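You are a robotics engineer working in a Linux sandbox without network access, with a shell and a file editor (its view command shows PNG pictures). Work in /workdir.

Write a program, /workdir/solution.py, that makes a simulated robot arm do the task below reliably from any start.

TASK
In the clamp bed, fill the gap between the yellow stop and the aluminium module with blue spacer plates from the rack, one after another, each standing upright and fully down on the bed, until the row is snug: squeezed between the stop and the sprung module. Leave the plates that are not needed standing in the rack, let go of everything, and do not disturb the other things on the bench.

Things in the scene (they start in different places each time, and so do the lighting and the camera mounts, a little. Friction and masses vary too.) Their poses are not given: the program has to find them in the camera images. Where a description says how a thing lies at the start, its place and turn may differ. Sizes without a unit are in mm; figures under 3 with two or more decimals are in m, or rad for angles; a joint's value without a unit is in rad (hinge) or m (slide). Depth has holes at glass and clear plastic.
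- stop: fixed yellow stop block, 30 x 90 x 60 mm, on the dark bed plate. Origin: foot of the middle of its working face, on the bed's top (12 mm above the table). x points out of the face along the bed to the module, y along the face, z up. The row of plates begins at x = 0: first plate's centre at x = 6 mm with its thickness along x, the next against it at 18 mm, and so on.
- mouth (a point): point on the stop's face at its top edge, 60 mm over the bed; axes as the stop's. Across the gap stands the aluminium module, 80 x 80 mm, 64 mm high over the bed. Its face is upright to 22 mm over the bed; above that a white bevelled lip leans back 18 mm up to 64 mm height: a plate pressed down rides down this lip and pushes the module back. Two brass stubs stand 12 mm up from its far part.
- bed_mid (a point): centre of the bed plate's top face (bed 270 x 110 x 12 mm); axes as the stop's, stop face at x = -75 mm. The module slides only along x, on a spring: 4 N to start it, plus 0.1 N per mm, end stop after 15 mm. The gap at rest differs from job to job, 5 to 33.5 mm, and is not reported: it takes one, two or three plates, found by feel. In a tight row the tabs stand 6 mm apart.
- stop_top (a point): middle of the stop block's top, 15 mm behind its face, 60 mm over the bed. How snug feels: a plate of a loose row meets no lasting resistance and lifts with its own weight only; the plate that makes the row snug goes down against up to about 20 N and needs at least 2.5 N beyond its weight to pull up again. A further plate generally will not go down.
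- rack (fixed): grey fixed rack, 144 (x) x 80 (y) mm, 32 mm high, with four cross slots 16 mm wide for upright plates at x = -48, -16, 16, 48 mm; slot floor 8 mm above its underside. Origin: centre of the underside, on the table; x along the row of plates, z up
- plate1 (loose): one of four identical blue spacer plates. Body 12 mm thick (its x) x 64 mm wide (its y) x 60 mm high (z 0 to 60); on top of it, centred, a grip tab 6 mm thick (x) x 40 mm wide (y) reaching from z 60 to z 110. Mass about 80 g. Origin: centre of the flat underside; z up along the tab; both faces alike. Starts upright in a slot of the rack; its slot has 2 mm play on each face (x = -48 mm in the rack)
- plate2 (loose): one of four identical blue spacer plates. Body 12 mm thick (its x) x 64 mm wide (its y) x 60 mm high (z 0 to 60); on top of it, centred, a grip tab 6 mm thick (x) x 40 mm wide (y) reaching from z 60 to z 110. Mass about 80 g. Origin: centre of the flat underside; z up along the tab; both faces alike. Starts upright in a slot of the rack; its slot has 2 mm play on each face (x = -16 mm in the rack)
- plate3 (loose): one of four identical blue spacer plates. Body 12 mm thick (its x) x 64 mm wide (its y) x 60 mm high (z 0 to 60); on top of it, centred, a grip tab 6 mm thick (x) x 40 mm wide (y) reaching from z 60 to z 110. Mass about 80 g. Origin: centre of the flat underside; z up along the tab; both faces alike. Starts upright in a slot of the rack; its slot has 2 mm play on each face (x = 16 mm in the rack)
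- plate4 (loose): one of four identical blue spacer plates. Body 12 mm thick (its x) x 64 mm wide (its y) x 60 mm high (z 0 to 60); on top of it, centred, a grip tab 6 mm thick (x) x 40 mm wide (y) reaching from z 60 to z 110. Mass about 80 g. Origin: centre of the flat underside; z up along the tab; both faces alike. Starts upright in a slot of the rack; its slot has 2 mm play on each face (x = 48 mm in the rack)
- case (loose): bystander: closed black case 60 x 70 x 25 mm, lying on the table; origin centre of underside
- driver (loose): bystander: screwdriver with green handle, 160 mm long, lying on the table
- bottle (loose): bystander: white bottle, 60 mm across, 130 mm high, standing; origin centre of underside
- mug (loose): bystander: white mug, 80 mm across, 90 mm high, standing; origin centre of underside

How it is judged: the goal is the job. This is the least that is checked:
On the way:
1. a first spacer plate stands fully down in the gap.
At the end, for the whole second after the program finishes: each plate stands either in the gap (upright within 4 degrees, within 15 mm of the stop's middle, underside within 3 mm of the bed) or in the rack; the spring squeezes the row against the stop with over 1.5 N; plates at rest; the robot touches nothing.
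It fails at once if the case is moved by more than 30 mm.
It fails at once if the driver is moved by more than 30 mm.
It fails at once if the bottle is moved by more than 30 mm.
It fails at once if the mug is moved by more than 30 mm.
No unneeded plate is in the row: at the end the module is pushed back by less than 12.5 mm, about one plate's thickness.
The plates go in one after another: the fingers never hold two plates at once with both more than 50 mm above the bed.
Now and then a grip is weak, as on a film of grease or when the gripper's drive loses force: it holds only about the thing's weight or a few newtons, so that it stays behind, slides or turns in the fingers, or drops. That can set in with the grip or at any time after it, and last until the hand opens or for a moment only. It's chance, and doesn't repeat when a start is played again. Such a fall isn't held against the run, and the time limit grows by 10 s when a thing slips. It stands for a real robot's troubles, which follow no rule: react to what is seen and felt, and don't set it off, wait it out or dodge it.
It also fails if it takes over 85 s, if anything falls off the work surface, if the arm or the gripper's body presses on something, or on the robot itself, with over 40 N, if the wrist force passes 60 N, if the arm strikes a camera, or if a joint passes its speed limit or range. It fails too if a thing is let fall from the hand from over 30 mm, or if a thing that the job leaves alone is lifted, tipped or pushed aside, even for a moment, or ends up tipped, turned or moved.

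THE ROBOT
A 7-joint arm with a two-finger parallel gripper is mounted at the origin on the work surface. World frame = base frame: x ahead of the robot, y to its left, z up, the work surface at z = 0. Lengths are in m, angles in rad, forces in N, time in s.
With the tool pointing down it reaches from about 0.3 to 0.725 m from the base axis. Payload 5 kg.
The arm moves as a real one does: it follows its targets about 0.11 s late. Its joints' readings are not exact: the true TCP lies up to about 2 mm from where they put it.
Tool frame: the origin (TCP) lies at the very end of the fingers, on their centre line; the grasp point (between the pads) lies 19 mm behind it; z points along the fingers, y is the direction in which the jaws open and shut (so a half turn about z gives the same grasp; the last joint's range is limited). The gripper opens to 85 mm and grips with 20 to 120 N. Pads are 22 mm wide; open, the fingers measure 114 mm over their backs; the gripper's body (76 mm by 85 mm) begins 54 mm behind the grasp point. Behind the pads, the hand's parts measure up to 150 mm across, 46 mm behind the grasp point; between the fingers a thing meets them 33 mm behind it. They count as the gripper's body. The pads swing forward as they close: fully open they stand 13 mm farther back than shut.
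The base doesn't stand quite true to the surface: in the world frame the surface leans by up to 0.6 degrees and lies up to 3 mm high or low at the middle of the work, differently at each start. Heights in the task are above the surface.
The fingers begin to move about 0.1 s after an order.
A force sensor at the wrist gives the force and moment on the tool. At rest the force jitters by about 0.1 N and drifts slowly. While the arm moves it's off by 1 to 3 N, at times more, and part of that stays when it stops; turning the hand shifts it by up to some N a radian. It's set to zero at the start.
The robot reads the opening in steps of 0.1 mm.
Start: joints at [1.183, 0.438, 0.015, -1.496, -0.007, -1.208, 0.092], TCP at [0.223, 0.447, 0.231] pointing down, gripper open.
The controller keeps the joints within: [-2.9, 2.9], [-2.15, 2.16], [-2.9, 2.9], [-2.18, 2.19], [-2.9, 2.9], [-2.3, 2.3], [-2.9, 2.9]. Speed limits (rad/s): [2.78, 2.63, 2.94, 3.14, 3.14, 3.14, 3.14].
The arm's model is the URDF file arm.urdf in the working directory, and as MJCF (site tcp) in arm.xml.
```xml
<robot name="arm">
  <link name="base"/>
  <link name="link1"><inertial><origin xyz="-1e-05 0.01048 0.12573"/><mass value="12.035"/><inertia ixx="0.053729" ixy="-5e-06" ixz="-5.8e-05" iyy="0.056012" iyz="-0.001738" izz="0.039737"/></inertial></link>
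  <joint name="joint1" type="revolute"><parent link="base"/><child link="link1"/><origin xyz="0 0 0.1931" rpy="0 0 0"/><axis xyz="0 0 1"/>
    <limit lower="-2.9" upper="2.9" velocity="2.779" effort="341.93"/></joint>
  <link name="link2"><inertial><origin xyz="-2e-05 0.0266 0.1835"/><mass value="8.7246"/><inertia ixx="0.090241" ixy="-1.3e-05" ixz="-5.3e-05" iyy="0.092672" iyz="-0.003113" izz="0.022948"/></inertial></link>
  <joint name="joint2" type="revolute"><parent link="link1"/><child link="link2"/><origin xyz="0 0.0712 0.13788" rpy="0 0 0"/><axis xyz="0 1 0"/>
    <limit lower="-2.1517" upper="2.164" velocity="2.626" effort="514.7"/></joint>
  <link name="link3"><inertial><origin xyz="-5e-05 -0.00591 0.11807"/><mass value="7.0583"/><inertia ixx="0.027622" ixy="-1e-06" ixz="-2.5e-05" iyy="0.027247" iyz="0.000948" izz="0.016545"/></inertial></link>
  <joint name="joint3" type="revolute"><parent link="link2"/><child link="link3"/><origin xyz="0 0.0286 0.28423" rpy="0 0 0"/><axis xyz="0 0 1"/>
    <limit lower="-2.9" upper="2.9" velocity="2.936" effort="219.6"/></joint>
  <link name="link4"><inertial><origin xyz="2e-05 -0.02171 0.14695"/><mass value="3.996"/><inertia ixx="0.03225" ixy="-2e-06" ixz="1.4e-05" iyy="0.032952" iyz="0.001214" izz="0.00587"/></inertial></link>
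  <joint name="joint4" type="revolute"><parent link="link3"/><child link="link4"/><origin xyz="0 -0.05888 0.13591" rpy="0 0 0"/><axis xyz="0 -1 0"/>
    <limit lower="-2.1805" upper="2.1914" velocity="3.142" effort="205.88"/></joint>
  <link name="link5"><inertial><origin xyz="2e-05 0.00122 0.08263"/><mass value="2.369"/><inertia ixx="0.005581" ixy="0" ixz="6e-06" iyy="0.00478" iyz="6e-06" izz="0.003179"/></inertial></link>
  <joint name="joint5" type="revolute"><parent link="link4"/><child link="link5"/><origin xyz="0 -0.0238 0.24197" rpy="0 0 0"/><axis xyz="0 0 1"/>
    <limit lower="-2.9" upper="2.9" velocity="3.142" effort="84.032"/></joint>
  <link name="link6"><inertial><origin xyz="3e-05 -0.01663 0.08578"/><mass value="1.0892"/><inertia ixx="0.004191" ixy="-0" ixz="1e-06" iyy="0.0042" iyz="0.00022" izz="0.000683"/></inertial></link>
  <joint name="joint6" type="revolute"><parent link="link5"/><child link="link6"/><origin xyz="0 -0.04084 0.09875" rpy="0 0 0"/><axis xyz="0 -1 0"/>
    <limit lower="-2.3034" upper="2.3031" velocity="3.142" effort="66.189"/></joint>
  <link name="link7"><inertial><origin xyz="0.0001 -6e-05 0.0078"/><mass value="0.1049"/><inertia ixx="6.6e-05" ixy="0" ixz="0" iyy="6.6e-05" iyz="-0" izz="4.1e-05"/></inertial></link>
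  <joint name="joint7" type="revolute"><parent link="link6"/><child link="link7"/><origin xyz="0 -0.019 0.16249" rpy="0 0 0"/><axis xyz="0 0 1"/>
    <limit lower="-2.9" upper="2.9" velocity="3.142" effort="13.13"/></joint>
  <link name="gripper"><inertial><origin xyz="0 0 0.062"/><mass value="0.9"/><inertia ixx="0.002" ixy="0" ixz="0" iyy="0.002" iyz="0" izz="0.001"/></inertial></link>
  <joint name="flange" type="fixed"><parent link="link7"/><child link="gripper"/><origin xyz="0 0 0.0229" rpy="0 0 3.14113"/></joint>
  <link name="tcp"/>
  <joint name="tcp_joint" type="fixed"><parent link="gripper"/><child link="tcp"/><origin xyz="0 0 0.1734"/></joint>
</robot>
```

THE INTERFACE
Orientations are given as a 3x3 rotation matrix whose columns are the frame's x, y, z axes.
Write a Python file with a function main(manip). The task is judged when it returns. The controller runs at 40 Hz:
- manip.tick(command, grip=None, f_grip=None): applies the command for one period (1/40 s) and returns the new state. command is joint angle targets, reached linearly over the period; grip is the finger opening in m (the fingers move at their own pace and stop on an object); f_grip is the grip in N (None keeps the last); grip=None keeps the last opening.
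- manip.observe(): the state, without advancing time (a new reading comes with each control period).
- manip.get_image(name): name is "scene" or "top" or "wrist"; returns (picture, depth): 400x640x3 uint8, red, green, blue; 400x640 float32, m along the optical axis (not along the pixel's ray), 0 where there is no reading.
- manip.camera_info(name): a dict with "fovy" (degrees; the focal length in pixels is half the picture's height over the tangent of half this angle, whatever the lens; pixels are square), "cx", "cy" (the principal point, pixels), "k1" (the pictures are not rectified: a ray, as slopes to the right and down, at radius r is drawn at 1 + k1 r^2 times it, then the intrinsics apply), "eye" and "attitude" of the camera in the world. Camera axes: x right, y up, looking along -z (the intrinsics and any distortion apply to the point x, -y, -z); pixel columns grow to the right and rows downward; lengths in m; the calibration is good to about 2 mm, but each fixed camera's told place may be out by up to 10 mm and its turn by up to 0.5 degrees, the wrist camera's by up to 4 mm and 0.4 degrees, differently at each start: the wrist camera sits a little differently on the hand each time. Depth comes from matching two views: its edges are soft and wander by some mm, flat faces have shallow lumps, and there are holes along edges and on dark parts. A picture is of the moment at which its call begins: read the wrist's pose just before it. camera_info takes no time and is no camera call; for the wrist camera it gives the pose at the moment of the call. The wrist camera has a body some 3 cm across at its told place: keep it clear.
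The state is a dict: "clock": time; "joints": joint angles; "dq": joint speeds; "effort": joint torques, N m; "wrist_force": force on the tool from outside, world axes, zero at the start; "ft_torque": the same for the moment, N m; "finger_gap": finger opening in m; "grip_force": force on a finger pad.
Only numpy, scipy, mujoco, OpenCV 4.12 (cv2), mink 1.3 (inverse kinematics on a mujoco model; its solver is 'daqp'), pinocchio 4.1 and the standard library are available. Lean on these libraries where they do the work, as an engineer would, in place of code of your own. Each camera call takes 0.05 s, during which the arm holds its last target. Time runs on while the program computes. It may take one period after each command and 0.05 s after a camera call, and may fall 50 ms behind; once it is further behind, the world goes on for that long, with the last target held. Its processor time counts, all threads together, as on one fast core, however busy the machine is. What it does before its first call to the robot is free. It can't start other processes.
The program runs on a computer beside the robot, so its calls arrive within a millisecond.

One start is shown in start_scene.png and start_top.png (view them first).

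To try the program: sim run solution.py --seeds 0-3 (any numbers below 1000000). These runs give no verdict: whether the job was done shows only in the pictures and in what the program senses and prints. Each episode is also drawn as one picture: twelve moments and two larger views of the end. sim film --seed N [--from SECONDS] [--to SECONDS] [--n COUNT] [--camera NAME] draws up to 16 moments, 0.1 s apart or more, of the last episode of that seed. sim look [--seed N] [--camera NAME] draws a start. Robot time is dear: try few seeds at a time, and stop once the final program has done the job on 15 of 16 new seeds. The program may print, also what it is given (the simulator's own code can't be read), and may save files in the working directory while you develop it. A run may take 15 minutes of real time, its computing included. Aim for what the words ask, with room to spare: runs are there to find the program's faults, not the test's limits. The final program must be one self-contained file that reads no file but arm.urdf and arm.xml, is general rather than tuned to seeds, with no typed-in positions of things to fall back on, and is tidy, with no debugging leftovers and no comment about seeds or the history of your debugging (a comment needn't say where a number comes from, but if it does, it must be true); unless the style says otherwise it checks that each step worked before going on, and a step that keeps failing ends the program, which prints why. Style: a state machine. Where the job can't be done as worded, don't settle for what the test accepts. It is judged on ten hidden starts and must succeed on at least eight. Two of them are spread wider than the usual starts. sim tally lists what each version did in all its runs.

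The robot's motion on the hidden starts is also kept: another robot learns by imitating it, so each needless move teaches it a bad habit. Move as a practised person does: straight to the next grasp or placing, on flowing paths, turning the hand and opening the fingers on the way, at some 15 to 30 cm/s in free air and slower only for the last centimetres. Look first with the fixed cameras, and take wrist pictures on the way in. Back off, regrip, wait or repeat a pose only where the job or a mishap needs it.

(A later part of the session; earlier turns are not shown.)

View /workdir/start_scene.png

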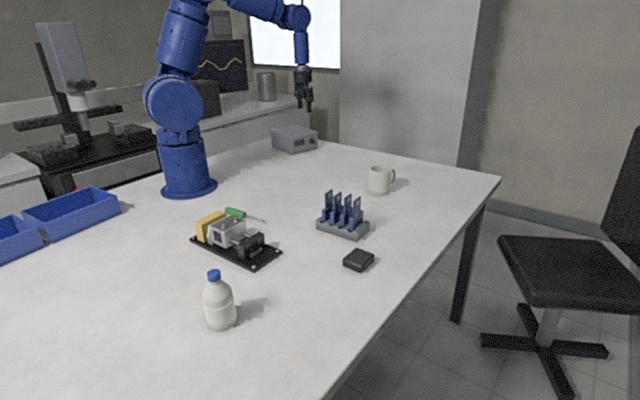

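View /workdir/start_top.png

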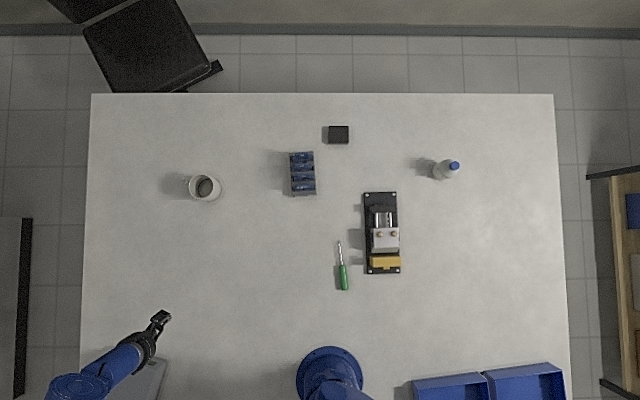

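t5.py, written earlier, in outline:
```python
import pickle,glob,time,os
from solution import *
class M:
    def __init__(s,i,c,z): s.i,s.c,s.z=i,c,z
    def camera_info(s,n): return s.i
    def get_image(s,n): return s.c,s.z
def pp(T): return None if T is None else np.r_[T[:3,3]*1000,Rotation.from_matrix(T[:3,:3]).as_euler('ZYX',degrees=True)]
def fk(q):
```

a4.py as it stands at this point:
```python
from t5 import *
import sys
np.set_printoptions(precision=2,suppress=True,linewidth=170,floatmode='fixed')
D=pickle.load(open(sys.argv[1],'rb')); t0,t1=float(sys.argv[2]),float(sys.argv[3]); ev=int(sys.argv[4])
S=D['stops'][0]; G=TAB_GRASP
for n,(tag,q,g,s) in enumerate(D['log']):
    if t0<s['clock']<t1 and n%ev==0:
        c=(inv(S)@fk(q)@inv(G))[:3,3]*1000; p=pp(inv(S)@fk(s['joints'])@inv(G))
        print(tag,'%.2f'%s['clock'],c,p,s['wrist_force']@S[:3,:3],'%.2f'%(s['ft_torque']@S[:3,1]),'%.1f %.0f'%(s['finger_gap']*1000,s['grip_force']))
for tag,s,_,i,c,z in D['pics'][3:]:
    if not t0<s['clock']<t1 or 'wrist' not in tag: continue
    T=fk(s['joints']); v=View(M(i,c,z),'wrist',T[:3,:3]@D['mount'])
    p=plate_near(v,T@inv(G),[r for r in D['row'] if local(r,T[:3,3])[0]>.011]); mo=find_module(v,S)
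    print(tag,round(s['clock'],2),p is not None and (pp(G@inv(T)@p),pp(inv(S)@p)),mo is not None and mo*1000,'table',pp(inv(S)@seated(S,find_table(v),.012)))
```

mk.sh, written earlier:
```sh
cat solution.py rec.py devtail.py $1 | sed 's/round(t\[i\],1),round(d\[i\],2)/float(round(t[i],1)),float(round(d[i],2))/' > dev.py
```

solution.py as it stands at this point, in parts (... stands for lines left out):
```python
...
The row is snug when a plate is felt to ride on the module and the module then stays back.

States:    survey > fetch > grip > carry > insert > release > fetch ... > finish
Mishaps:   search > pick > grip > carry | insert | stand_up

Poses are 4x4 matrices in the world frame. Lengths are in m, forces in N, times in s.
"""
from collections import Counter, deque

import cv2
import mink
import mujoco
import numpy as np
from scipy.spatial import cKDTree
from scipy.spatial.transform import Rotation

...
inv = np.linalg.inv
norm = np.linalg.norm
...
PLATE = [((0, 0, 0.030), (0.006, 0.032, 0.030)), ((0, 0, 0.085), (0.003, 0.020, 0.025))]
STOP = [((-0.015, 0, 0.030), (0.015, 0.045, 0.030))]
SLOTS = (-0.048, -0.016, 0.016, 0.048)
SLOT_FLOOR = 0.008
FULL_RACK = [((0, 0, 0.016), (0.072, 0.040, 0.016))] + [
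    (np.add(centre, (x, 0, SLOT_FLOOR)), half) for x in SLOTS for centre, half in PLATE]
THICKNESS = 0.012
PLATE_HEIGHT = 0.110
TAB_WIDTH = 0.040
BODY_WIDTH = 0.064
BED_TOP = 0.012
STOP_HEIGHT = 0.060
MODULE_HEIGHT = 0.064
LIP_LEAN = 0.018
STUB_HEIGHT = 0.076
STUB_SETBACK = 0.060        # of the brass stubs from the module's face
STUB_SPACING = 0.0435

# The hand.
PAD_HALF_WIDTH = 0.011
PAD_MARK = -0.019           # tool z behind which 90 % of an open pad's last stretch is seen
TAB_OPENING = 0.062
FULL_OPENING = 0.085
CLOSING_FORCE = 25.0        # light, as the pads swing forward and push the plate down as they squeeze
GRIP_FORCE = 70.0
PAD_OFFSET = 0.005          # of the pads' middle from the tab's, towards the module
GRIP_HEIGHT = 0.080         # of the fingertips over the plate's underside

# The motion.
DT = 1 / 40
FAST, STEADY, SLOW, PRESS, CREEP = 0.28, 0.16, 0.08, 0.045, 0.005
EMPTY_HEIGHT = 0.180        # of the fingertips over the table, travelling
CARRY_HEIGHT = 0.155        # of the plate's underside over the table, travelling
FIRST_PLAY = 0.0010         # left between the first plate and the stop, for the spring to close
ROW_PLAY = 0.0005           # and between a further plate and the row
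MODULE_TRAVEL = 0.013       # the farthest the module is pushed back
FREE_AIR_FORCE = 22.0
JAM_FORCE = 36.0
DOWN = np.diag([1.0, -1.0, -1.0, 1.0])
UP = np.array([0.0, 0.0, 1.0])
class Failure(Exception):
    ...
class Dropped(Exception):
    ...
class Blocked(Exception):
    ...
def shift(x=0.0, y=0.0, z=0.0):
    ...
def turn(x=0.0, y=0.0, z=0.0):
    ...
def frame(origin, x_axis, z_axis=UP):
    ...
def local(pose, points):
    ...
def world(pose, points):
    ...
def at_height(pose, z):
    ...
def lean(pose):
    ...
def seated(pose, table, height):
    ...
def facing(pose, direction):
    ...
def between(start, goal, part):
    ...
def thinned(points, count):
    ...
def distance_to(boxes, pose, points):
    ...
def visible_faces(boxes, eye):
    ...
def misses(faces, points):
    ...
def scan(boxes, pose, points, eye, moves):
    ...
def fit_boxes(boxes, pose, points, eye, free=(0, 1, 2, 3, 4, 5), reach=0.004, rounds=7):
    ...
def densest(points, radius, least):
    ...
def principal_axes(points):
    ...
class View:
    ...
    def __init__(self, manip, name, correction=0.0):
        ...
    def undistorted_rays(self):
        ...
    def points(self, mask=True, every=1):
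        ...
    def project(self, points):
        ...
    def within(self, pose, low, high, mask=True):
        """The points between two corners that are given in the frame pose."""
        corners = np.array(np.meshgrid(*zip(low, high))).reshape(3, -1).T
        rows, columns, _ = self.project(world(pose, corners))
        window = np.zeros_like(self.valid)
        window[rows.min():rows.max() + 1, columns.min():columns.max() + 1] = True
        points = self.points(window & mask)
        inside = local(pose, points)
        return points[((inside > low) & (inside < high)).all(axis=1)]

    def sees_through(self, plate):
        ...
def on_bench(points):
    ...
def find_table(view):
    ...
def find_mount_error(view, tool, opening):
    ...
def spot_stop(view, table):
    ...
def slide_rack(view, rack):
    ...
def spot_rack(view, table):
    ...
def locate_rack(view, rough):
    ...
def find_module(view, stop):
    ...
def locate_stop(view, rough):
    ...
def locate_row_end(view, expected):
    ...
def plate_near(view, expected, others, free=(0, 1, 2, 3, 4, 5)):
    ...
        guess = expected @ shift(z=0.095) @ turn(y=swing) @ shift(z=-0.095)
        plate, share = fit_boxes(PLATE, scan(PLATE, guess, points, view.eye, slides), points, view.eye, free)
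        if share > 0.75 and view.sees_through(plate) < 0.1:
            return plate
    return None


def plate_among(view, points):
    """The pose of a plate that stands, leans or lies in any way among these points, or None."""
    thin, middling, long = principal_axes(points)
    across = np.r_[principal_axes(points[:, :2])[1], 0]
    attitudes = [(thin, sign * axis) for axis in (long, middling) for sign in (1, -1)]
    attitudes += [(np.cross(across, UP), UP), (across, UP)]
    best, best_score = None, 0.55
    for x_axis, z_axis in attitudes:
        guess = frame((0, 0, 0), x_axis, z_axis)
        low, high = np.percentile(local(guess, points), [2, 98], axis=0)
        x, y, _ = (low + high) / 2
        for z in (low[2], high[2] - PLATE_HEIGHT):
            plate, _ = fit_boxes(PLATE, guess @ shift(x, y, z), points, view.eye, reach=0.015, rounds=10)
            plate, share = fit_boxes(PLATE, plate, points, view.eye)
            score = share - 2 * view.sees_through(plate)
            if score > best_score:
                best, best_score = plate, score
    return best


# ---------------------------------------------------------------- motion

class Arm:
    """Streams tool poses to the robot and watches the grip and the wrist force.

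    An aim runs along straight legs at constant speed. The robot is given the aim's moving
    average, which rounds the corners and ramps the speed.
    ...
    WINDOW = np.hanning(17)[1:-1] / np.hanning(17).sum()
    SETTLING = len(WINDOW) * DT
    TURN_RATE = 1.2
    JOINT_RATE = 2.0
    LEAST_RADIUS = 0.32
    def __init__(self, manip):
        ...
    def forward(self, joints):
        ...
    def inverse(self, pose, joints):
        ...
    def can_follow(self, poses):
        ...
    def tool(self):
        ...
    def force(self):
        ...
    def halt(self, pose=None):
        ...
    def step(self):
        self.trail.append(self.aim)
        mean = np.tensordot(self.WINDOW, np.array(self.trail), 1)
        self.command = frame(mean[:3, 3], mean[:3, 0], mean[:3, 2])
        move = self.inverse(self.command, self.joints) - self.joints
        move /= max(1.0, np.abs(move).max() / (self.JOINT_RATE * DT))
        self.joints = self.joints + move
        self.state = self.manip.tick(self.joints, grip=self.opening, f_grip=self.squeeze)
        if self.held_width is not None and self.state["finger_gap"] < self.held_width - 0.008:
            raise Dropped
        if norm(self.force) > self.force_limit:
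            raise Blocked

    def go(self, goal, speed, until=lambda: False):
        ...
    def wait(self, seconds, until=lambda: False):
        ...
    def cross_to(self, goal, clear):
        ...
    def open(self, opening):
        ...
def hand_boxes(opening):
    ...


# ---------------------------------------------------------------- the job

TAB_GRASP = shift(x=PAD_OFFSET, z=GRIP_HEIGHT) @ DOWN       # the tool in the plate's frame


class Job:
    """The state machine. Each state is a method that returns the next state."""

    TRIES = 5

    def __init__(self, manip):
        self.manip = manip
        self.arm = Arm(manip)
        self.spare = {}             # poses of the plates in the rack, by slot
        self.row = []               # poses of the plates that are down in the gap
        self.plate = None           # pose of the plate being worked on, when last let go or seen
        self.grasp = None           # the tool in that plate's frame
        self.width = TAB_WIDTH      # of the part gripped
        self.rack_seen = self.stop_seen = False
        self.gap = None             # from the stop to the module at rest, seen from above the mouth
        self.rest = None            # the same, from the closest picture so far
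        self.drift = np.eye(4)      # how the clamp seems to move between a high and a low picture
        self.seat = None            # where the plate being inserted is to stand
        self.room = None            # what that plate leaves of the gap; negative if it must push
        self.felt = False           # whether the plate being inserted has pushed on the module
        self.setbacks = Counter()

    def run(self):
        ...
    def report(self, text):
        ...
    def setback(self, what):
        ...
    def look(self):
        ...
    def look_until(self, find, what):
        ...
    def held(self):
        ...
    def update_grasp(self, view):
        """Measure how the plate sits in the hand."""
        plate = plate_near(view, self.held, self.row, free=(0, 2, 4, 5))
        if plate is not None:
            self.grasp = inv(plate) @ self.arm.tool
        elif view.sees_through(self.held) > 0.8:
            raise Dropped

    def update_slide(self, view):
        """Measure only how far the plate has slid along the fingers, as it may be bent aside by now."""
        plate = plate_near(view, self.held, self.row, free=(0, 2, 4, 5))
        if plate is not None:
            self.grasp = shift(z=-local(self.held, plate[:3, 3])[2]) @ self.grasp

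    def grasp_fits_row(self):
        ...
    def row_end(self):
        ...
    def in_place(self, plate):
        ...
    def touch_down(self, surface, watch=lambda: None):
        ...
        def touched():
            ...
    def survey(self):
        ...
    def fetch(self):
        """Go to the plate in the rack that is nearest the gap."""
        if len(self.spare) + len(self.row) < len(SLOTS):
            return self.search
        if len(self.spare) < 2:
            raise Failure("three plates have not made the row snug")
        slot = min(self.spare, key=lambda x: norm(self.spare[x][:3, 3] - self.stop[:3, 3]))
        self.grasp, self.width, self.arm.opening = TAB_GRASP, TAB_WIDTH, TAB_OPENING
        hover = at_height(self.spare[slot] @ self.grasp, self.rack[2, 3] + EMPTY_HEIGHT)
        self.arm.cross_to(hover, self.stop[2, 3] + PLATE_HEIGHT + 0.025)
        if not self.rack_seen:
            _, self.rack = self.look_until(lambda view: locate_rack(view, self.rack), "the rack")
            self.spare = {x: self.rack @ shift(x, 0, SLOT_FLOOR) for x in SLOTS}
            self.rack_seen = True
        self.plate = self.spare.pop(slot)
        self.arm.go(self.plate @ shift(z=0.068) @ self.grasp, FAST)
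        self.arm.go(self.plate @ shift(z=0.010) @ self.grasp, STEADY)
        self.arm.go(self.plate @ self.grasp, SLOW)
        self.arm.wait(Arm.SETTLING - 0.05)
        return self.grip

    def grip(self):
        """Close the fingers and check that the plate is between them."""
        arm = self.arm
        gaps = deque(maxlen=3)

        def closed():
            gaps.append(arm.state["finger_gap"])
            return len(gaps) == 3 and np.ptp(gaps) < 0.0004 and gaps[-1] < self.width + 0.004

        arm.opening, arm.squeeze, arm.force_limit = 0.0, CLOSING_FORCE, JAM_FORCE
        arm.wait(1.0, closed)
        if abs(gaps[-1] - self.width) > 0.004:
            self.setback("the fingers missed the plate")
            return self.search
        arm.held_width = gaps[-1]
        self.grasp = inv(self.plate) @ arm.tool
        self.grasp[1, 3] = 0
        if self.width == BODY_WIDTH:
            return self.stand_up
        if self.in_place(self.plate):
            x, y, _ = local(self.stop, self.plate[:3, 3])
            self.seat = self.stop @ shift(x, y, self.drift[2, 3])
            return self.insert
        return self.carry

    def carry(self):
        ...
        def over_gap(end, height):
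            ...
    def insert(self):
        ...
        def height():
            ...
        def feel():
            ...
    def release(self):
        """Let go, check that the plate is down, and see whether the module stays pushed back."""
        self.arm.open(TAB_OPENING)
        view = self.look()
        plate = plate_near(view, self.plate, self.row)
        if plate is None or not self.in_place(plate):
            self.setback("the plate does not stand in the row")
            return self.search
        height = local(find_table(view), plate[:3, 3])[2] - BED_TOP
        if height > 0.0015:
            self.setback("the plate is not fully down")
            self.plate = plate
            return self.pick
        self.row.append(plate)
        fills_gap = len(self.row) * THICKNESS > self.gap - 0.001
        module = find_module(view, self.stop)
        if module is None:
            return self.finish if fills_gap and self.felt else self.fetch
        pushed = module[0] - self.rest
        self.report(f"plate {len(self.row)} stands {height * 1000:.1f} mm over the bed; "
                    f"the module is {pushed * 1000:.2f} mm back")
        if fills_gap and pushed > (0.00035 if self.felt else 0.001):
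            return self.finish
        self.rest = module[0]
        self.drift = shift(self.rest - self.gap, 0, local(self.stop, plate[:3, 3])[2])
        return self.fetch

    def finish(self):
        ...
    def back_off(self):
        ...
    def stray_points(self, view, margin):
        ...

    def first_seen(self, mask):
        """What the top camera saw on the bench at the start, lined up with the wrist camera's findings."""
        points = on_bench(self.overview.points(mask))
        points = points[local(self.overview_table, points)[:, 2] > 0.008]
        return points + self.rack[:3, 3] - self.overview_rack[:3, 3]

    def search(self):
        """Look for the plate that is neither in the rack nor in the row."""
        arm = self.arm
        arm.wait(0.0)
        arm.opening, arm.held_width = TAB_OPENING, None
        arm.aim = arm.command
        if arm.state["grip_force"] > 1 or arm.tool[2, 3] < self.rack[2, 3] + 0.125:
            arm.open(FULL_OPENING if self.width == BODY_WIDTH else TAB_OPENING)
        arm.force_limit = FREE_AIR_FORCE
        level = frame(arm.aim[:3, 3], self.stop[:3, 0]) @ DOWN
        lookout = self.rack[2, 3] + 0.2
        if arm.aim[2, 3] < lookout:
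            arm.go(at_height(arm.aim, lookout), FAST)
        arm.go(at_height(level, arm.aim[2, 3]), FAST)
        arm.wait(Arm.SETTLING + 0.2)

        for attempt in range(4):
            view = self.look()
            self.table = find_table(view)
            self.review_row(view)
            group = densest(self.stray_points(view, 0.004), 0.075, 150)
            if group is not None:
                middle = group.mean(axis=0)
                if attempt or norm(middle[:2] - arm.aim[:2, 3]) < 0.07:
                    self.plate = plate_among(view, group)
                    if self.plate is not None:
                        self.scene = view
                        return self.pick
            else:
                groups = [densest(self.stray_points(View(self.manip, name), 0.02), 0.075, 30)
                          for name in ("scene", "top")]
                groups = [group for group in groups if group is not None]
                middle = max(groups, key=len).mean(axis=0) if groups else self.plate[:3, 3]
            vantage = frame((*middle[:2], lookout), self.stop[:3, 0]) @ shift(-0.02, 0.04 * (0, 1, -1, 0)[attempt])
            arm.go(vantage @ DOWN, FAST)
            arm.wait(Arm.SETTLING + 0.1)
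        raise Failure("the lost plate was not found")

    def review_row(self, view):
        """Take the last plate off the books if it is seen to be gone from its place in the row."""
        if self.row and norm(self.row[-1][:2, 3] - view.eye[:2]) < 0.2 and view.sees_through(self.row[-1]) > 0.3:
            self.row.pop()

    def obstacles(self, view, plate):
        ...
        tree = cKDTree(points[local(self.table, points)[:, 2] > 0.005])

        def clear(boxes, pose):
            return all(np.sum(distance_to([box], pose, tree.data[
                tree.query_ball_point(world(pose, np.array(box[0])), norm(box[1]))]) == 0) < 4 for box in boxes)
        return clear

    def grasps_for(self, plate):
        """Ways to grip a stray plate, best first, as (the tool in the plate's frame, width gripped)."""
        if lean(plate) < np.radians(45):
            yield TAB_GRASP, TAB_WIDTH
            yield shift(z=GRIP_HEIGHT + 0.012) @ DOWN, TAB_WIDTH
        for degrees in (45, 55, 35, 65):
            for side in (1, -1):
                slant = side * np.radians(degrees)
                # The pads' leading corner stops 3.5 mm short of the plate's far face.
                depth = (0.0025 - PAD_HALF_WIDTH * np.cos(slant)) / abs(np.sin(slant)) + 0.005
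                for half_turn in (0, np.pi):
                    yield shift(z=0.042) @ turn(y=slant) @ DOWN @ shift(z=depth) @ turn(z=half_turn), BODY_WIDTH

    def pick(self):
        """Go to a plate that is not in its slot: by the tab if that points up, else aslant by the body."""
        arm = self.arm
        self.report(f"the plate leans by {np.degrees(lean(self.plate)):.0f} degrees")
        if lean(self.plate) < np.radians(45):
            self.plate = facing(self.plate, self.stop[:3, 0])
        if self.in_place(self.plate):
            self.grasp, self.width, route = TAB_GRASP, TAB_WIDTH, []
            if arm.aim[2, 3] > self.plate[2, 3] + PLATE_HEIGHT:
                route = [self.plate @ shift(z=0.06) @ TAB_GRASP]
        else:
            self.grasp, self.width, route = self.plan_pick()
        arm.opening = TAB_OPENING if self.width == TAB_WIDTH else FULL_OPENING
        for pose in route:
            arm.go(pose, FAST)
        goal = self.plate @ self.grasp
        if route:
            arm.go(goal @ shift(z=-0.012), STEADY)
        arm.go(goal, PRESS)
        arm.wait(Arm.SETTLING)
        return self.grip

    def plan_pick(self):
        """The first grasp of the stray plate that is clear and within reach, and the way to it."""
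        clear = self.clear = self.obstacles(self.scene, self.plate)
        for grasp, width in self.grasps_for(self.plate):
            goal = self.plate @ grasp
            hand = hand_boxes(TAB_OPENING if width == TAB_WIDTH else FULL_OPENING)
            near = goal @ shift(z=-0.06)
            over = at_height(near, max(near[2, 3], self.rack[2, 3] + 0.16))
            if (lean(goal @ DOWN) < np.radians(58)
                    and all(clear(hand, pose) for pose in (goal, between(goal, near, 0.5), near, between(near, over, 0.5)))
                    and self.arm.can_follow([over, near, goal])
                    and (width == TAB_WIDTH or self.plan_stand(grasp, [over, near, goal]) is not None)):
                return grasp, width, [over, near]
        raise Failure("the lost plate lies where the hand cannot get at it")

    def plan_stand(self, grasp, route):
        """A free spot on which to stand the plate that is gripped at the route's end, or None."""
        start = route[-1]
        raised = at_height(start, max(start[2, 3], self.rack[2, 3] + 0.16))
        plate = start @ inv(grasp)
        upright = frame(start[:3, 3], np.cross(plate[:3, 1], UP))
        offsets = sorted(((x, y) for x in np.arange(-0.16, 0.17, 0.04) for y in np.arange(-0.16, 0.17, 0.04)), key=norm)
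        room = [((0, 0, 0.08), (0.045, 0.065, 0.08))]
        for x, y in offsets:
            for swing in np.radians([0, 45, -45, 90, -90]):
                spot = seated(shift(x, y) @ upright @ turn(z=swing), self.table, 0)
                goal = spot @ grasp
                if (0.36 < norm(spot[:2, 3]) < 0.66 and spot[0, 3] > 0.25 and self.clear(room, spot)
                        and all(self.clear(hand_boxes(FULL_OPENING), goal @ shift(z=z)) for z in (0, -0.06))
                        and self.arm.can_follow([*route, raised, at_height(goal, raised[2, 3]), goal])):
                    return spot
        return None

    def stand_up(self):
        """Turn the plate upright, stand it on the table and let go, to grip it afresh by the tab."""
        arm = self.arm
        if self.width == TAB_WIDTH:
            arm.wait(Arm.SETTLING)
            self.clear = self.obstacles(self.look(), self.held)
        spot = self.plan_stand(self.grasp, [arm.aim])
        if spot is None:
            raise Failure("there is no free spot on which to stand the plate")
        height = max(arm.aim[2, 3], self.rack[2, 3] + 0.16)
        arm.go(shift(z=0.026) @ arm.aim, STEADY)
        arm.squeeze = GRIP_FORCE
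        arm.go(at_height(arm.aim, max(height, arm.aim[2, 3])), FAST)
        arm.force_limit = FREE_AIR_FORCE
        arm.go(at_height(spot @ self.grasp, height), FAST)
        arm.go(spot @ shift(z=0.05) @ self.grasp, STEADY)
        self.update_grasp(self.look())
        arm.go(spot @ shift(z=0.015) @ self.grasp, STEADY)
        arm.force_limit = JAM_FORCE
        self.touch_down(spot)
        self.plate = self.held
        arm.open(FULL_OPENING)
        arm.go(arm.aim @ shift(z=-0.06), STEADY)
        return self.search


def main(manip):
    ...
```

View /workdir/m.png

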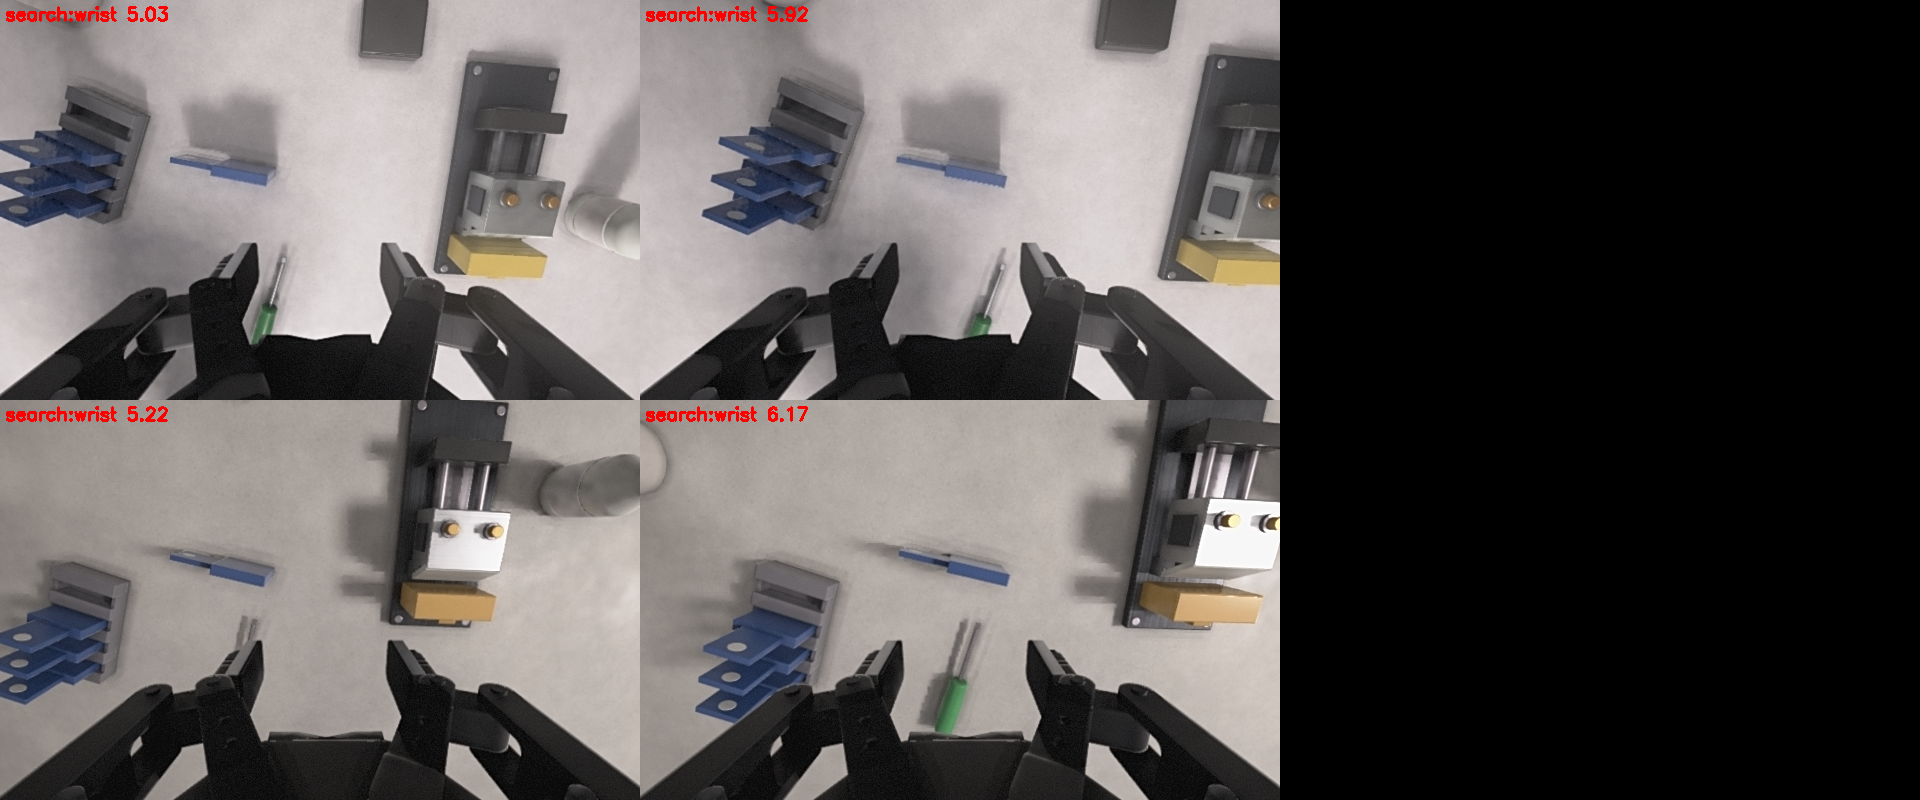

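```bash
cd /workdir; python - <<'E'
s=open('solution.py').read()
def R(a,b,n=1):
    global s
    assert s.count(a)>=1,a
    s=s.replace(a,b)
a=s.index('def plate_among'); b=s.index('# ---------------------------------------------------------------- motion')
s=s[:a]+'''def plate_among(view, points, table):
    """The pose of a plate that stands, leans or lies in any way among these points, or None."""
    thin, middling, long = principal_axes(points)
    along = np.r_[principal_axes(points[:, :2])[1], 0]
    across = np.cross(along, UP)
    attitudes = [(across, UP), (along, UP)] + [
        (x_axis, sign * z_axis) for sign in (1, -1)
        for x_axis, z_axis in ((across, along), (UP, along), (thin, long), (thin, middling))]
    best, best_score = None, 0.55
    for x_axis, z_axis in attitudes:
        attitude = frame((0, 0, 0), x_axis, z_axis)
        low, high = np.percentile(local(attitude, points), [2, 98], axis=0)
        x, y, _ = (low + high) / 2
        for z in (low[2], high[2] - PLATE_HEIGHT):
            guess = attitude @ shift(x, y, z)
            guess = shift(z=np.percentile(points[:, 2], 98) - world(guess, PLATE_CORNERS)[:, 2].max()) @ guess
            plate, _ = fit_boxes(PLATE, guess, points, view.eye, reach=0.012)
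            plate, share = fit_boxes(PLATE, plate, points, view.eye)
            score = share - 2 * view.sees_through(plate)
            if score > best_score + 0.01 and local(table, world(plate, PLATE_CORNERS))[:, 2].min() > -0.003:
                best, best_score = plate, score
    return best


'''+s[b:]
R('''STOP = [(''','''PLATE_CORNERS = np.array([np.add(centre, np.multiply(half, signs))
                          for centre, half in PLATE for signs in product((-1, 1), repeat=3)])
STOP = [(''')
R('from collections import Counter, deque\n','from collections import Counter, deque\nfrom itertools import product\n')
R("corners = np.array(np.meshgrid(*zip(low, high))).reshape(3, -1).T","corners = np.array(list(product(*zip(low, high))))")
R('TAB_WIDTH = 0.040\n','TAB_WIDTH = 0.040\nTAB_THICKNESS = 0.006\n')
R('''TAB_OPENING = 0.062
FULL_OPENING = 0.085
''','''OPENING = {TAB_WIDTH: 0.062, BODY_WIDTH: 0.085, TAB_THICKNESS: 0.034}       # by the width to be gripped
''')
R('self.grasp, self.width, self.arm.opening = TAB_GRASP, TAB_WIDTH, TAB_OPENING','self.grasp, self.width, self.arm.opening = TAB_GRASP, TAB_WIDTH, OPENING[TAB_WIDTH]')
R('self.arm.open(TAB_OPENING)','self.arm.open(OPENING[TAB_WIDTH])')
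R('self.state["finger_gap"] < self.held_width - 0.008','self.state["finger_gap"] < 0.7 * self.held_width')
R('''        self.grasp[1, 3] = 0
        if self.width == BODY_WIDTH:''','''        self.grasp[0 if self.width == TAB_THICKNESS else 1, 3] = 0      # the jaws centre the plate
        if self.width != TAB_WIDTH:''')
R('''        plate = plate_near(view, self.held, self.row, free=(0, 2, 4, 5))
        if plate is not None:
            self.grasp = inv''','''        free = (1, 2, 3) if self.width == TAB_THICKNESS else (0, 2, 4, 5)
        plate = plate_near(view, self.held, self.row, free)
        if plate is not None:
            self.grasp = inv''')
a=s.index('    def search(self)'); b=s.index('    def review_row')
s=s[:a]+'''    def search(self):
        """Rise to where the wrist camera has a view, and find the plate that is astray."""
        arm = self.arm
        arm.aim = arm.command
        if self.width == TAB_WIDTH and arm.tool[2, 3] > self.rack[2, 3] + 0.125:
            arm.opening, arm.held_width, arm.force_limit = OPENING[TAB_WIDTH], None, FREE_AIR_FORCE
        else:
            arm.open(OPENING[self.width])
        lookout = self.rack[2, 3] + EMPTY_HEIGHT
        if arm.aim[2, 3] < lookout:
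            arm.go(at_height(arm.aim, lookout), FAST)
        if lean(arm.aim @ DOWN) > 0.1:
            arm.go(frame(arm.aim[:3, 3], self.stop[:3, 0]) @ DOWN, FAST)
        arm.opening = OPENING[TAB_WIDTH]
        arm.wait(Arm.SETTLING + 0.1)

        for attempt, (x, y) in enumerate([(0, 0), (0.03, 0.05), (-0.04, -0.05), (0, 0), (0, 0)]):
            view = self.look()
            self.table = find_table(view)
            self.review_row(view)
            group = densest(self.stray_points(view, 0.004), 0.075, 100)
            if group is not None:
                middle = group.mean(axis=0)
                if attempt or norm(middle[:2] - view.eye[:2]) < 0.15:
                    self.plate = plate_among(view, group, self.table)
                    if self.plate is not None:
                        self.clear = self.obstacles(view, self.plate)
                        return self.pick
            else:
                groups = [densest(self.stray_points(View(self.manip, name), 0.02), 0.075, 30)
                          for name in ("scene", "top")]
                groups = [group for group in groups if group is not None]
                middle = max(groups, key=len).mean(axis=0) if groups else arm.aim[:3, 3]
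            arm.go(frame((*middle[:2], lookout + 0.02), self.stop[:3, 0]) @ shift(x, y) @ DOWN, FAST)
            arm.wait(Arm.SETTLING)
        raise Failure("the lost plate was not found")

'''+s[b:]
a=s.index('    def grasps_for'); b=s.index('    def plan_stand')
s=s[:a]+'''    def pick(self):
        """Go to a plate that is not in its slot: along its tab if that points up, else aslant."""
        arm = self.arm
        if lean(self.plate) < np.radians(45):
            self.plate = facing(self.plate, self.stop[:3, 0])
        if self.in_place(self.plate):
            self.grasp, self.width, route = TAB_GRASP, TAB_WIDTH, []
            if arm.aim[2, 3] > self.plate[2, 3] + PLATE_HEIGHT:
                route = [self.plate @ shift(z=0.06) @ TAB_GRASP]
        else:
            self.grasp, self.width, route = self.plan_pick()
        self.report(f"the plate leans by {np.degrees(lean(self.plate)):.0f} degrees; "
                    f"gripping it across {self.width * 1000:.0f} mm")
        arm.opening = OPENING[self.width]
        for pose in route:
            arm.go(pose, FAST)
        if self.width != TAB_WIDTH:
            arm.go(self.plate @ self.grasp @ shift(z=-0.045), SLOW)
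            plate = plate_near(self.look(), self.plate, [*self.spare.values(), *self.row])
            self.plate = self.plate if plate is None else plate
        goal = self.plate @ self.grasp
        if route:
            arm.go(goal @ shift(z=-0.012), STEADY)
        arm.go(goal, PRESS)
        arm.wait(Arm.SETTLING)
        return self.grip

    def plan_pick(self):
        """The first grasp of the stray plate that is clear and within reach, and the way to it."""
        for grasp, width in grasps_for(self.plate):
            goal = self.plate @ grasp
            near = goal @ shift(z=-0.06)
            over = at_height(near, max(near[2, 3], self.rack[2, 3] + 0.16))
            if (lean(goal @ DOWN) < np.radians(58)
                    and all(self.clear(hand_boxes(OPENING[width]), pose)
                            for pose in (goal, between(goal, near, 0.5), near, between(near, over, 0.5)))
                    and self.arm.can_follow([over, near, goal])
                    and (width == TAB_WIDTH or self.plan_stand(grasp, width, [over, near, goal]) is not None)):
                return grasp, width, [over, near]
        raise Failure("the lost plate lies where the hand cannot get at it")

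'''+s[b:]
R('def plan_stand(self, grasp, route):','def plan_stand(self, grasp, width, route):')
R("upright = frame(start[:3, 3], np.cross(plate[:3, 1], UP))","upright = frame(start[:3, 3], plate[:3, 0] if width == TAB_THICKNESS else np.cross(plate[:3, 1], UP))")
R("hand_boxes(FULL_OPENING), goal","hand_boxes(OPENING[width]), goal")
R("self.plan_stand(self.grasp, [arm.aim])","self.plan_stand(self.grasp, self.width, [arm.aim])")
R("arm.open(FULL_OPENING)","arm.open(OPENING[self.width])")
R('''

class Job:''','''

def grasps_for(plate):
    """Ways to grip a stray plate, best first, as (the tool in the plate's frame, the width gripped)."""
    if lean(plate) < np.radians(45):
        yield TAB_GRASP, TAB_WIDTH
        yield shift(z=0.012) @ TAB_GRASP, TAB_WIDTH
    for degrees, side, half_turn in product((45, 55, 35, 65, 25), (1, -1), (0, np.pi)):
        slant = side * np.radians(degrees)
        # Across the body of a plate that lies flat, the pads' leading corner short of the far face.
        depth = (0.0025 - PAD_HALF_WIDTH * np.cos(slant)) / abs(np.sin(slant)) + 0.005
        yield shift(z=0.042) @ turn(y=slant) @ DOWN @ shift(z=depth) @ turn(z=half_turn), BODY_WIDTH
        # Across the flat of the tab of a plate that stands on its side.
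        yield shift(z=0.085) @ turn(x=slant) @ DOWN @ shift(z=0.008) @ turn(z=half_turn + np.pi / 2), TAB_THICKNESS


class Job:''')
R('''        self.rack_seen = self.stop_seen = False
''','''        self.clear = None           # tests hand poses against the things round a stray plate
        self.rack_seen = self.stop_seen = False
''')
open('solution.py','w').write(s)
E
grep -n "TAB_OPENING\|FULL_OPENING\|self.scene" solution.py
cat > t6.py <<'E'
from t5 import *
import sys
for f in sys.argv[1:]:
  D=pickle.load(open(f,'rb'))
  for tag,s,_,i,c,z in D['pics']:
    if tag!='search:wrist': continue
    T=fk(s['joints']); v=View(M(i,c,z),'wrist',T[:3,:3]@D['mount']); tb=find_table(v)
    P=on_bench(v.points(v.blue)); P=P[(P[:,2]<.075)&(abs(P[:,1]-.02)<.15)]; g=densest(P,.075,100)
    p=tm(plate_among,v,g,tb); print(len(g),p is not None and (pp(inv(tb)@p),p[2,:3],local(tb,world(p,PLATE_CORNERS))[:,2].min()*1000,v.sees_through(p)))
E
python t6.py data/r_4894124.pk data/r_4944903.pk
```

```text
   [plate_among 249 ms]710 (array([553.1 ,  67.63,  32.14,  10.55,  -1.3 , -90.18]), array([ 0.01, -1.  , -0.  ]), np.float64(-0.169141411279936), np.float64(0.0))
   [plate_among 270 ms]790 (array([554.21,  69.17,  32.19,  10.92,  -2.63, -90.03]), array([ 0.03, -1.  ,  0.  ]), np.float64(-0.09037903328490676), np.float64(0.0))
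   [plate_among 244 ms]638 (array([549.5 , -31.79,  32.01,  -6.95,  -3.42, -89.93]), array([ 0.06, -1.  ,  0.01]), np.float64(-0.29396030649032434), np.float64(0.0))
   [plate_among 230 ms]838 (array([550.07, -31.14,  32.13,  -7.22,  -2.02, -90.06]), array([ 0.04, -1.  ,  0.  ]), np.float64(-0.1209443471435786), np.float64(0.0))
```

```bash
cd /workdir; sh mk.sh h.py; sim run dev.py --seeds 1,3
```

```text
seed 1: ran (22.97 s, 0.17 s of it while the program computed)
  peaks (forces smoothed over 0.04 s; joint_speed as a share of its limit): {'wrist_N': 29.82, 'joint_speed': 0.59}
  printed:
    inject at 0.3 3.975
      4.3 s  the plate slipped from the fingers
      4.8 s  the plate leans by 90 degrees; gripping it across 6 mm
     14.4 s  the plate leans by 1 degrees; gripping it across 40 mm
     18.2 s  the gap looks 6.2 mm wide
     20.5 s  plate 1 went down against 3.6 N and 0.04 N m
     20.7 s  plate 1 stands -0.1 mm over the bed; the module is 6.86 mm back
     21.7 s  done: the row of 1 is snug
    stalls [('pick', 4.8, 0.19), ('pick', 14.4, 0.12)]
    {'fetch': 3.9, 'grip': 15.1, 'carry': 31.7, 'search': 5.1, 'pick': 4.0, 'stand_up': 12.2, 'insert': 22.8, 'release': 26.2, 'finish': 2.9}
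    data/r_4894124.pk
seed 3: ran (23.0 s, 0.07 s of it while the program computed)
  peaks (forces smoothed over 0.04 s; joint_speed as a share of its limit): {'wrist_N': 27.34, 'joint_speed': 0.63}
  printed:
    inject at 0.4 4.225
      4.6 s  the plate slipped from the fingers
      5.0 s  the plate leans by 90 degrees; gripping it across 6 mm
     14.8 s  the plate leans by 0 degrees; gripping it across 40 mm
     18.3 s  the gap looks 8.6 mm wide
     20.6 s  plate 1 went down against 6.4 N and -0.47 N m
     20.8 s  plate 1 stands -0.0 mm over the bed; the module is 4.78 mm back
     21.7 s  done: the row of 1 is snug
    stalls [('pick', 5.0, 0.15)]
    {'fetch': 4.2, 'grip': 11.5, 'carry': 29.5, 'search': 3.4, 'pick': 3.7, 'stand_up': 14.3, 'insert': 9.7, 'release': 17.1, 'finish': 2.2}
    data/r_4944903.pk
seed 1 drawn, picture: /workdir/pics/film_21_1.png
seed 3 drawn, picture: /workdir/pics/film_21_3.png
2 run
```

```bash
cd /workdir; sim film --seed 1 --from 4 --to 17 --n 16; python a4.py data/r_4894124.pk 2.3 3.6 2 | cut -c1-160; python a4.py data/r_4894124.pk 18.2 20.8 4 | cut -c1-180
```

```text
picture: /workdir/pics/part_0_1.png
fetch 2.33 [118.36 479.36  -5.04] [118.46 476.89  -2.75 -21.25  -0.07  -0.23] [-0.63  0.47 -0.30] 0.01 61.9 0
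grip 2.38 [118.36 479.36  -5.09] [118.25 477.72  -4.45 -21.16  -0.03  -0.21] [-0.49  0.74 -0.20] -0.00 61.9 0
grip 2.42 [118.36 479.36  -5.09] [118.46 478.36  -4.93 -21.09  -0.04  -0.17] [-0.62  0.53 -0.10] -0.01 61.9 0
grip 2.48 [118.36 479.36  -5.09] [118.72 478.69  -5.03 -21.05  -0.07  -0.15] [-0.49  0.57 -0.40] -0.01 59.6 0
grip 2.52 [118.36 479.36  -5.09] [118.81 478.76  -5.11 -21.02  -0.09  -0.15] [-0.59  0.80 -0.17] -0.00 52.5 0
grip 2.58 [118.36 479.36  -5.09] [118.73 478.72  -5.22 -21.00  -0.09  -0.16] [-0.51  0.82 -0.32] -0.01 45.1 0
grip 2.62 [118.36 479.36  -5.09] [118.65 478.71  -5.29 -20.98  -0.08  -0.18] [-0.26  1.02  5.00] 0.05 39.3 29
grip 2.67 [118.36 479.36  -5.09] [118.64 478.67  -5.32 -20.96  -0.09  -0.19] [-0.34  1.28  6.61] 0.05 39.3 29
carry 2.73 [118.36 479.36  -4.98] [118.66 478.71  -5.33 -20.94  -0.09  -0.20] [-0.71  0.77  6.88] 0.11 39.3 29
carry 2.77 [118.37 479.34  -4.18] [118.67 478.73  -5.34 -20.93  -0.09  -0.20] [-0.89  0.73  6.95] 0.14 39.3 29
carry 2.83 [118.39 479.28  -1.91] [118.69 478.73  -5.33 -20.92  -0.10  -0.20] [-0.85  0.62  6.91] 0.17 39.3 29
carry 2.88 [118.43 479.19   2.46] [118.82 478.74  -5.25 -20.90  -0.11  -0.21] [-0.75  2.90 17.99] 0.17 38.5 69
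carry 2.92 [118.47 479.07   9.29] [118.77 478.74  -5.15 -20.89  -0.11  -0.21] [-0.34  0.49  6.35] 0.13 38.5 69
carry 2.98 [118.48 478.96  18.51] [116.22 478.52  -3.93 -20.87   0.16  -0.37] [-1.21  0.91 -2.71] -0.23 38.3 70
carry 3.02 [118.42 478.90  29.72] [113.71 478.14   0.48 -20.82   0.44  -0.57] [ 5.35 -2.69 -4.26] -1.68 38.3 70
carry 3.08 [118.29 478.90  42.43] [113.75 478.11   8.92 -20.74   0.45  -0.63] [ 4.14 -2.16 -4.42] -1.42 38.3 70
carry 3.12 [118.11 478.95  56.22] [114.23 478.71  20.27 -20.67   0.42  -0.60] [ 3.49 -2.02 -0.77] -0.79 38.3 71
carry 3.17 [117.87 478.88  70.57] [113.88 479.60  33.43 -20.61   0.47  -0.57] [-0.51 -0.83 -1.42] -0.02 38.3 71
carry 3.23 [117.45 478.04  84.79] [114.16 480.48  47.72 -20.59   0.41  -0.50] [ 1.16  0.42 -2.64] -0.03 38.3 71
carry 3.27 [116.63 475.50  98.32] [114.67 480.90  62.58 -20.51   0.31  -0.45] [ 0.77  0.87 -2.04] -0.02 38.3 71
carry 3.33 [115.26 470.57 110.64] [115.05 480.72  77.29 -20.51   0.22  -0.37] [-0.72  1.82 -1.74] -0.02 38.3 71
carry 3.38 [113.30 463.01 121.07] [115.13 479.12  91.15 -20.30   0.13  -0.28] [-0.93  0.70 -1.25] -0.03 38.3 71
carry 3.42 [110.82 453.11 128.98] [114.65 475.29 103.56 -19.88   0.05  -0.20] [1.73 1.62 0.36] -0.02 38.3 71
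carry 3.48 [108.00 441.55 134.13] [113.56 468.90 114.00 -19.36  -0.03  -0.15] [0.23 1.66 0.15] -0.04 38.3 71
carry 3.52 [104.97 428.97 136.82] [112.24 460.39 122.28 -18.71  -0.12  -0.09] [-3.60  2.62 -1.90] 0.03 38.3 71
carry 3.58 [101.81 415.75 137.78] [112.23 450.33 129.25 -17.99  -0.38   0.05] [-0.89  1.30 -1.36] -0.03 38.3 71
insert 18.34 [  8.86   0.27 105.60] [  7.16   5.05 115.08   1.49  -0.09   0.43] [-0.56  0.36 -1.57] 0.09 38.3 70
insert 18.44 [ 9.17  0.09 89.77] [ 11.27  -0.87 104.95   1.41  -0.49  -0.06] [0.44 0.49 0.58] -0.08 38.3 70
insert 18.54 [ 9.80  0.02 75.94] [ 9.90 -2.65 91.35  1.09 -0.52 -0.19] [-1.90  0.00  0.41] 0.01 38.3 70
insert 18.64 [10.20 -0.02 65.43] [ 9.22 -2.21 77.46  0.93 -0.53 -0.15] [-0.50 -0.37 -0.37] 0.01 38.3 70
insert 18.74 [ 9.90 -0.03 57.09] [10.09 -1.35 66.28  0.64 -0.66 -0.07] [-1.12 -0.32 -0.56] -0.00 38.3 70
insert 18.84 [ 8.77 -0.03 49.28] [10.31 -0.89 57.49  0.53 -0.73 -0.05] [-0.33  0.65 -0.41] -0.02 38.3 70
insert 18.94 [ 7.64 -0.03 42.63] [ 9.16 -0.65 49.70  0.44 -0.73 -0.05] [-0.53 -0.50 -0.92] 0.00 38.3 70
insert 19.04 [ 7.29 -0.03 37.53] [ 7.67 -0.13 43.01  0.38 -0.68 -0.03] [-1.14 -0.05 -1.24] 0.01 38.3 70
insert 19.14 [ 7.27 -0.03 33.03] [ 7.20  0.14 37.95  0.38 -0.67 -0.03] [-2.31 -0.56  2.10] 0.37 38.3 71
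insert 19.29 [ 7.27 -0.03 28.56] [ 7.31  0.06 32.43  0.38 -0.68 -0.05] [-1.28  0.09  3.39] 0.42 38.3 71
insert 19.39 [ 7.27 -0.03 24.11] [ 7.63 -0.19 29.25  0.37 -0.73 -0.08] [-2.06 -0.94  3.99] 0.60 38.3 71
insert 19.49 [ 7.27 -0.03 19.70] [ 7.46 -0.09 24.83  0.37 -0.72 -0.08] [-2.32 -0.15  4.78] 0.47 38.3 71
insert 19.59 [ 7.27 -0.03 15.30] [ 7.38 -0.02 20.16  0.37 -0.71 -0.07] [-1.72 -0.10  2.31] 0.34 38.3 71
insert 19.69 [ 7.27 -0.03 10.91] [ 7.27  0.08 15.45  0.37 -0.69 -0.06] [-1.33 -0.11  3.03] 0.13 38.3 71
insert 19.79 [ 7.27 -0.03  6.72] [ 7.27  0.06 11.07  0.37 -0.69 -0.07] [ 0.43 -1.16  2.92] 0.04 38.3 71
insert 19.89 [ 7.27 -0.03  3.82] [ 7.23  0.04  7.03  0.36 -0.69 -0.07] [1.32 0.35 3.28] -0.19 38.3 71
insert 19.99 [ 7.27 -0.03  2.63] [ 7.33  0.32  3.86  0.35 -0.71  0.00] [ 0.25 -1.23  2.84] -0.05 38.3 71
insert 20.09 [ 7.27 -0.03  2.10] [ 7.31  0.49  2.35  0.38 -0.71  0.05] [0.62 0.31 2.70] -0.10 38.3 71
insert 20.19 [ 7.27 -0.03  1.61] [ 7.34  0.40  2.01  0.40 -0.72  0.04] [0.19 1.16 2.81] 0.00 38.3 71
insert 20.29 [ 7.27 -0.03  1.11] [ 7.38  0.28  1.80  0.36 -0.73  0.02] [0.33 1.63 2.27] -0.01 38.3 71
insert 20.39 [ 7.27 -0.03  0.62] [ 7.40  0.16  1.59  0.38 -0.74 -0.00] [-0.08  1.61  2.23] 0.09 38.3 71
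insert 20.49 [ 7.27 -0.03  0.12] [ 7.39 -0.08  0.97  0.39 -0.73 -0.02] [-0.11  0.68  8.96] 0.09 38.3 72
release 20.59 [ 7.27 -0.03  0.12] [ 7.36 -0.32  0.82  0.40 -0.72 -0.05] [ 0.59  3.10 26.01] -0.02 38.3 73
release 20.69 [ 7.27 -0.03  0.12] [ 6.81  0.01  0.15  0.30 -0.65  0.00] [-0.57 -0.55  0.73] -0.00 51.6 0
carry:wrist 18.22 (array([-0.29,  0.13, -1.09, -0.37,  0.70,  0.06]), array([ 11.95,  15.05, 130.86,   1.63,  -0.12,  -0.05])) [6.17 4.14] table [-0.00 -0.00  0.06 -0.00 -0.01  0.0
insert:wrist 19.17 (array([-0.54,  0.11, -1.00, -0.10,  0.80,  0.24]), array([ 6.70,  0.22, 35.91,  0.28,  0.12,  0.20])) [6.81 3.71] table [ 0.00  0.00 -0.06 -0.00 -0.01  0.04]
release:wrist 20.69 (array([-0.15, -1.04, -0.30,  0.10,  0.82,  0.28]), array([ 6.67, -1.03, -0.15,  0.40,  0.16,  0.28])) [13.03  3.57] table [ 0.00  0.00 -0.09 -0.00 -0.01  0.04]
```

View /workdir/pics/part_0_1.png

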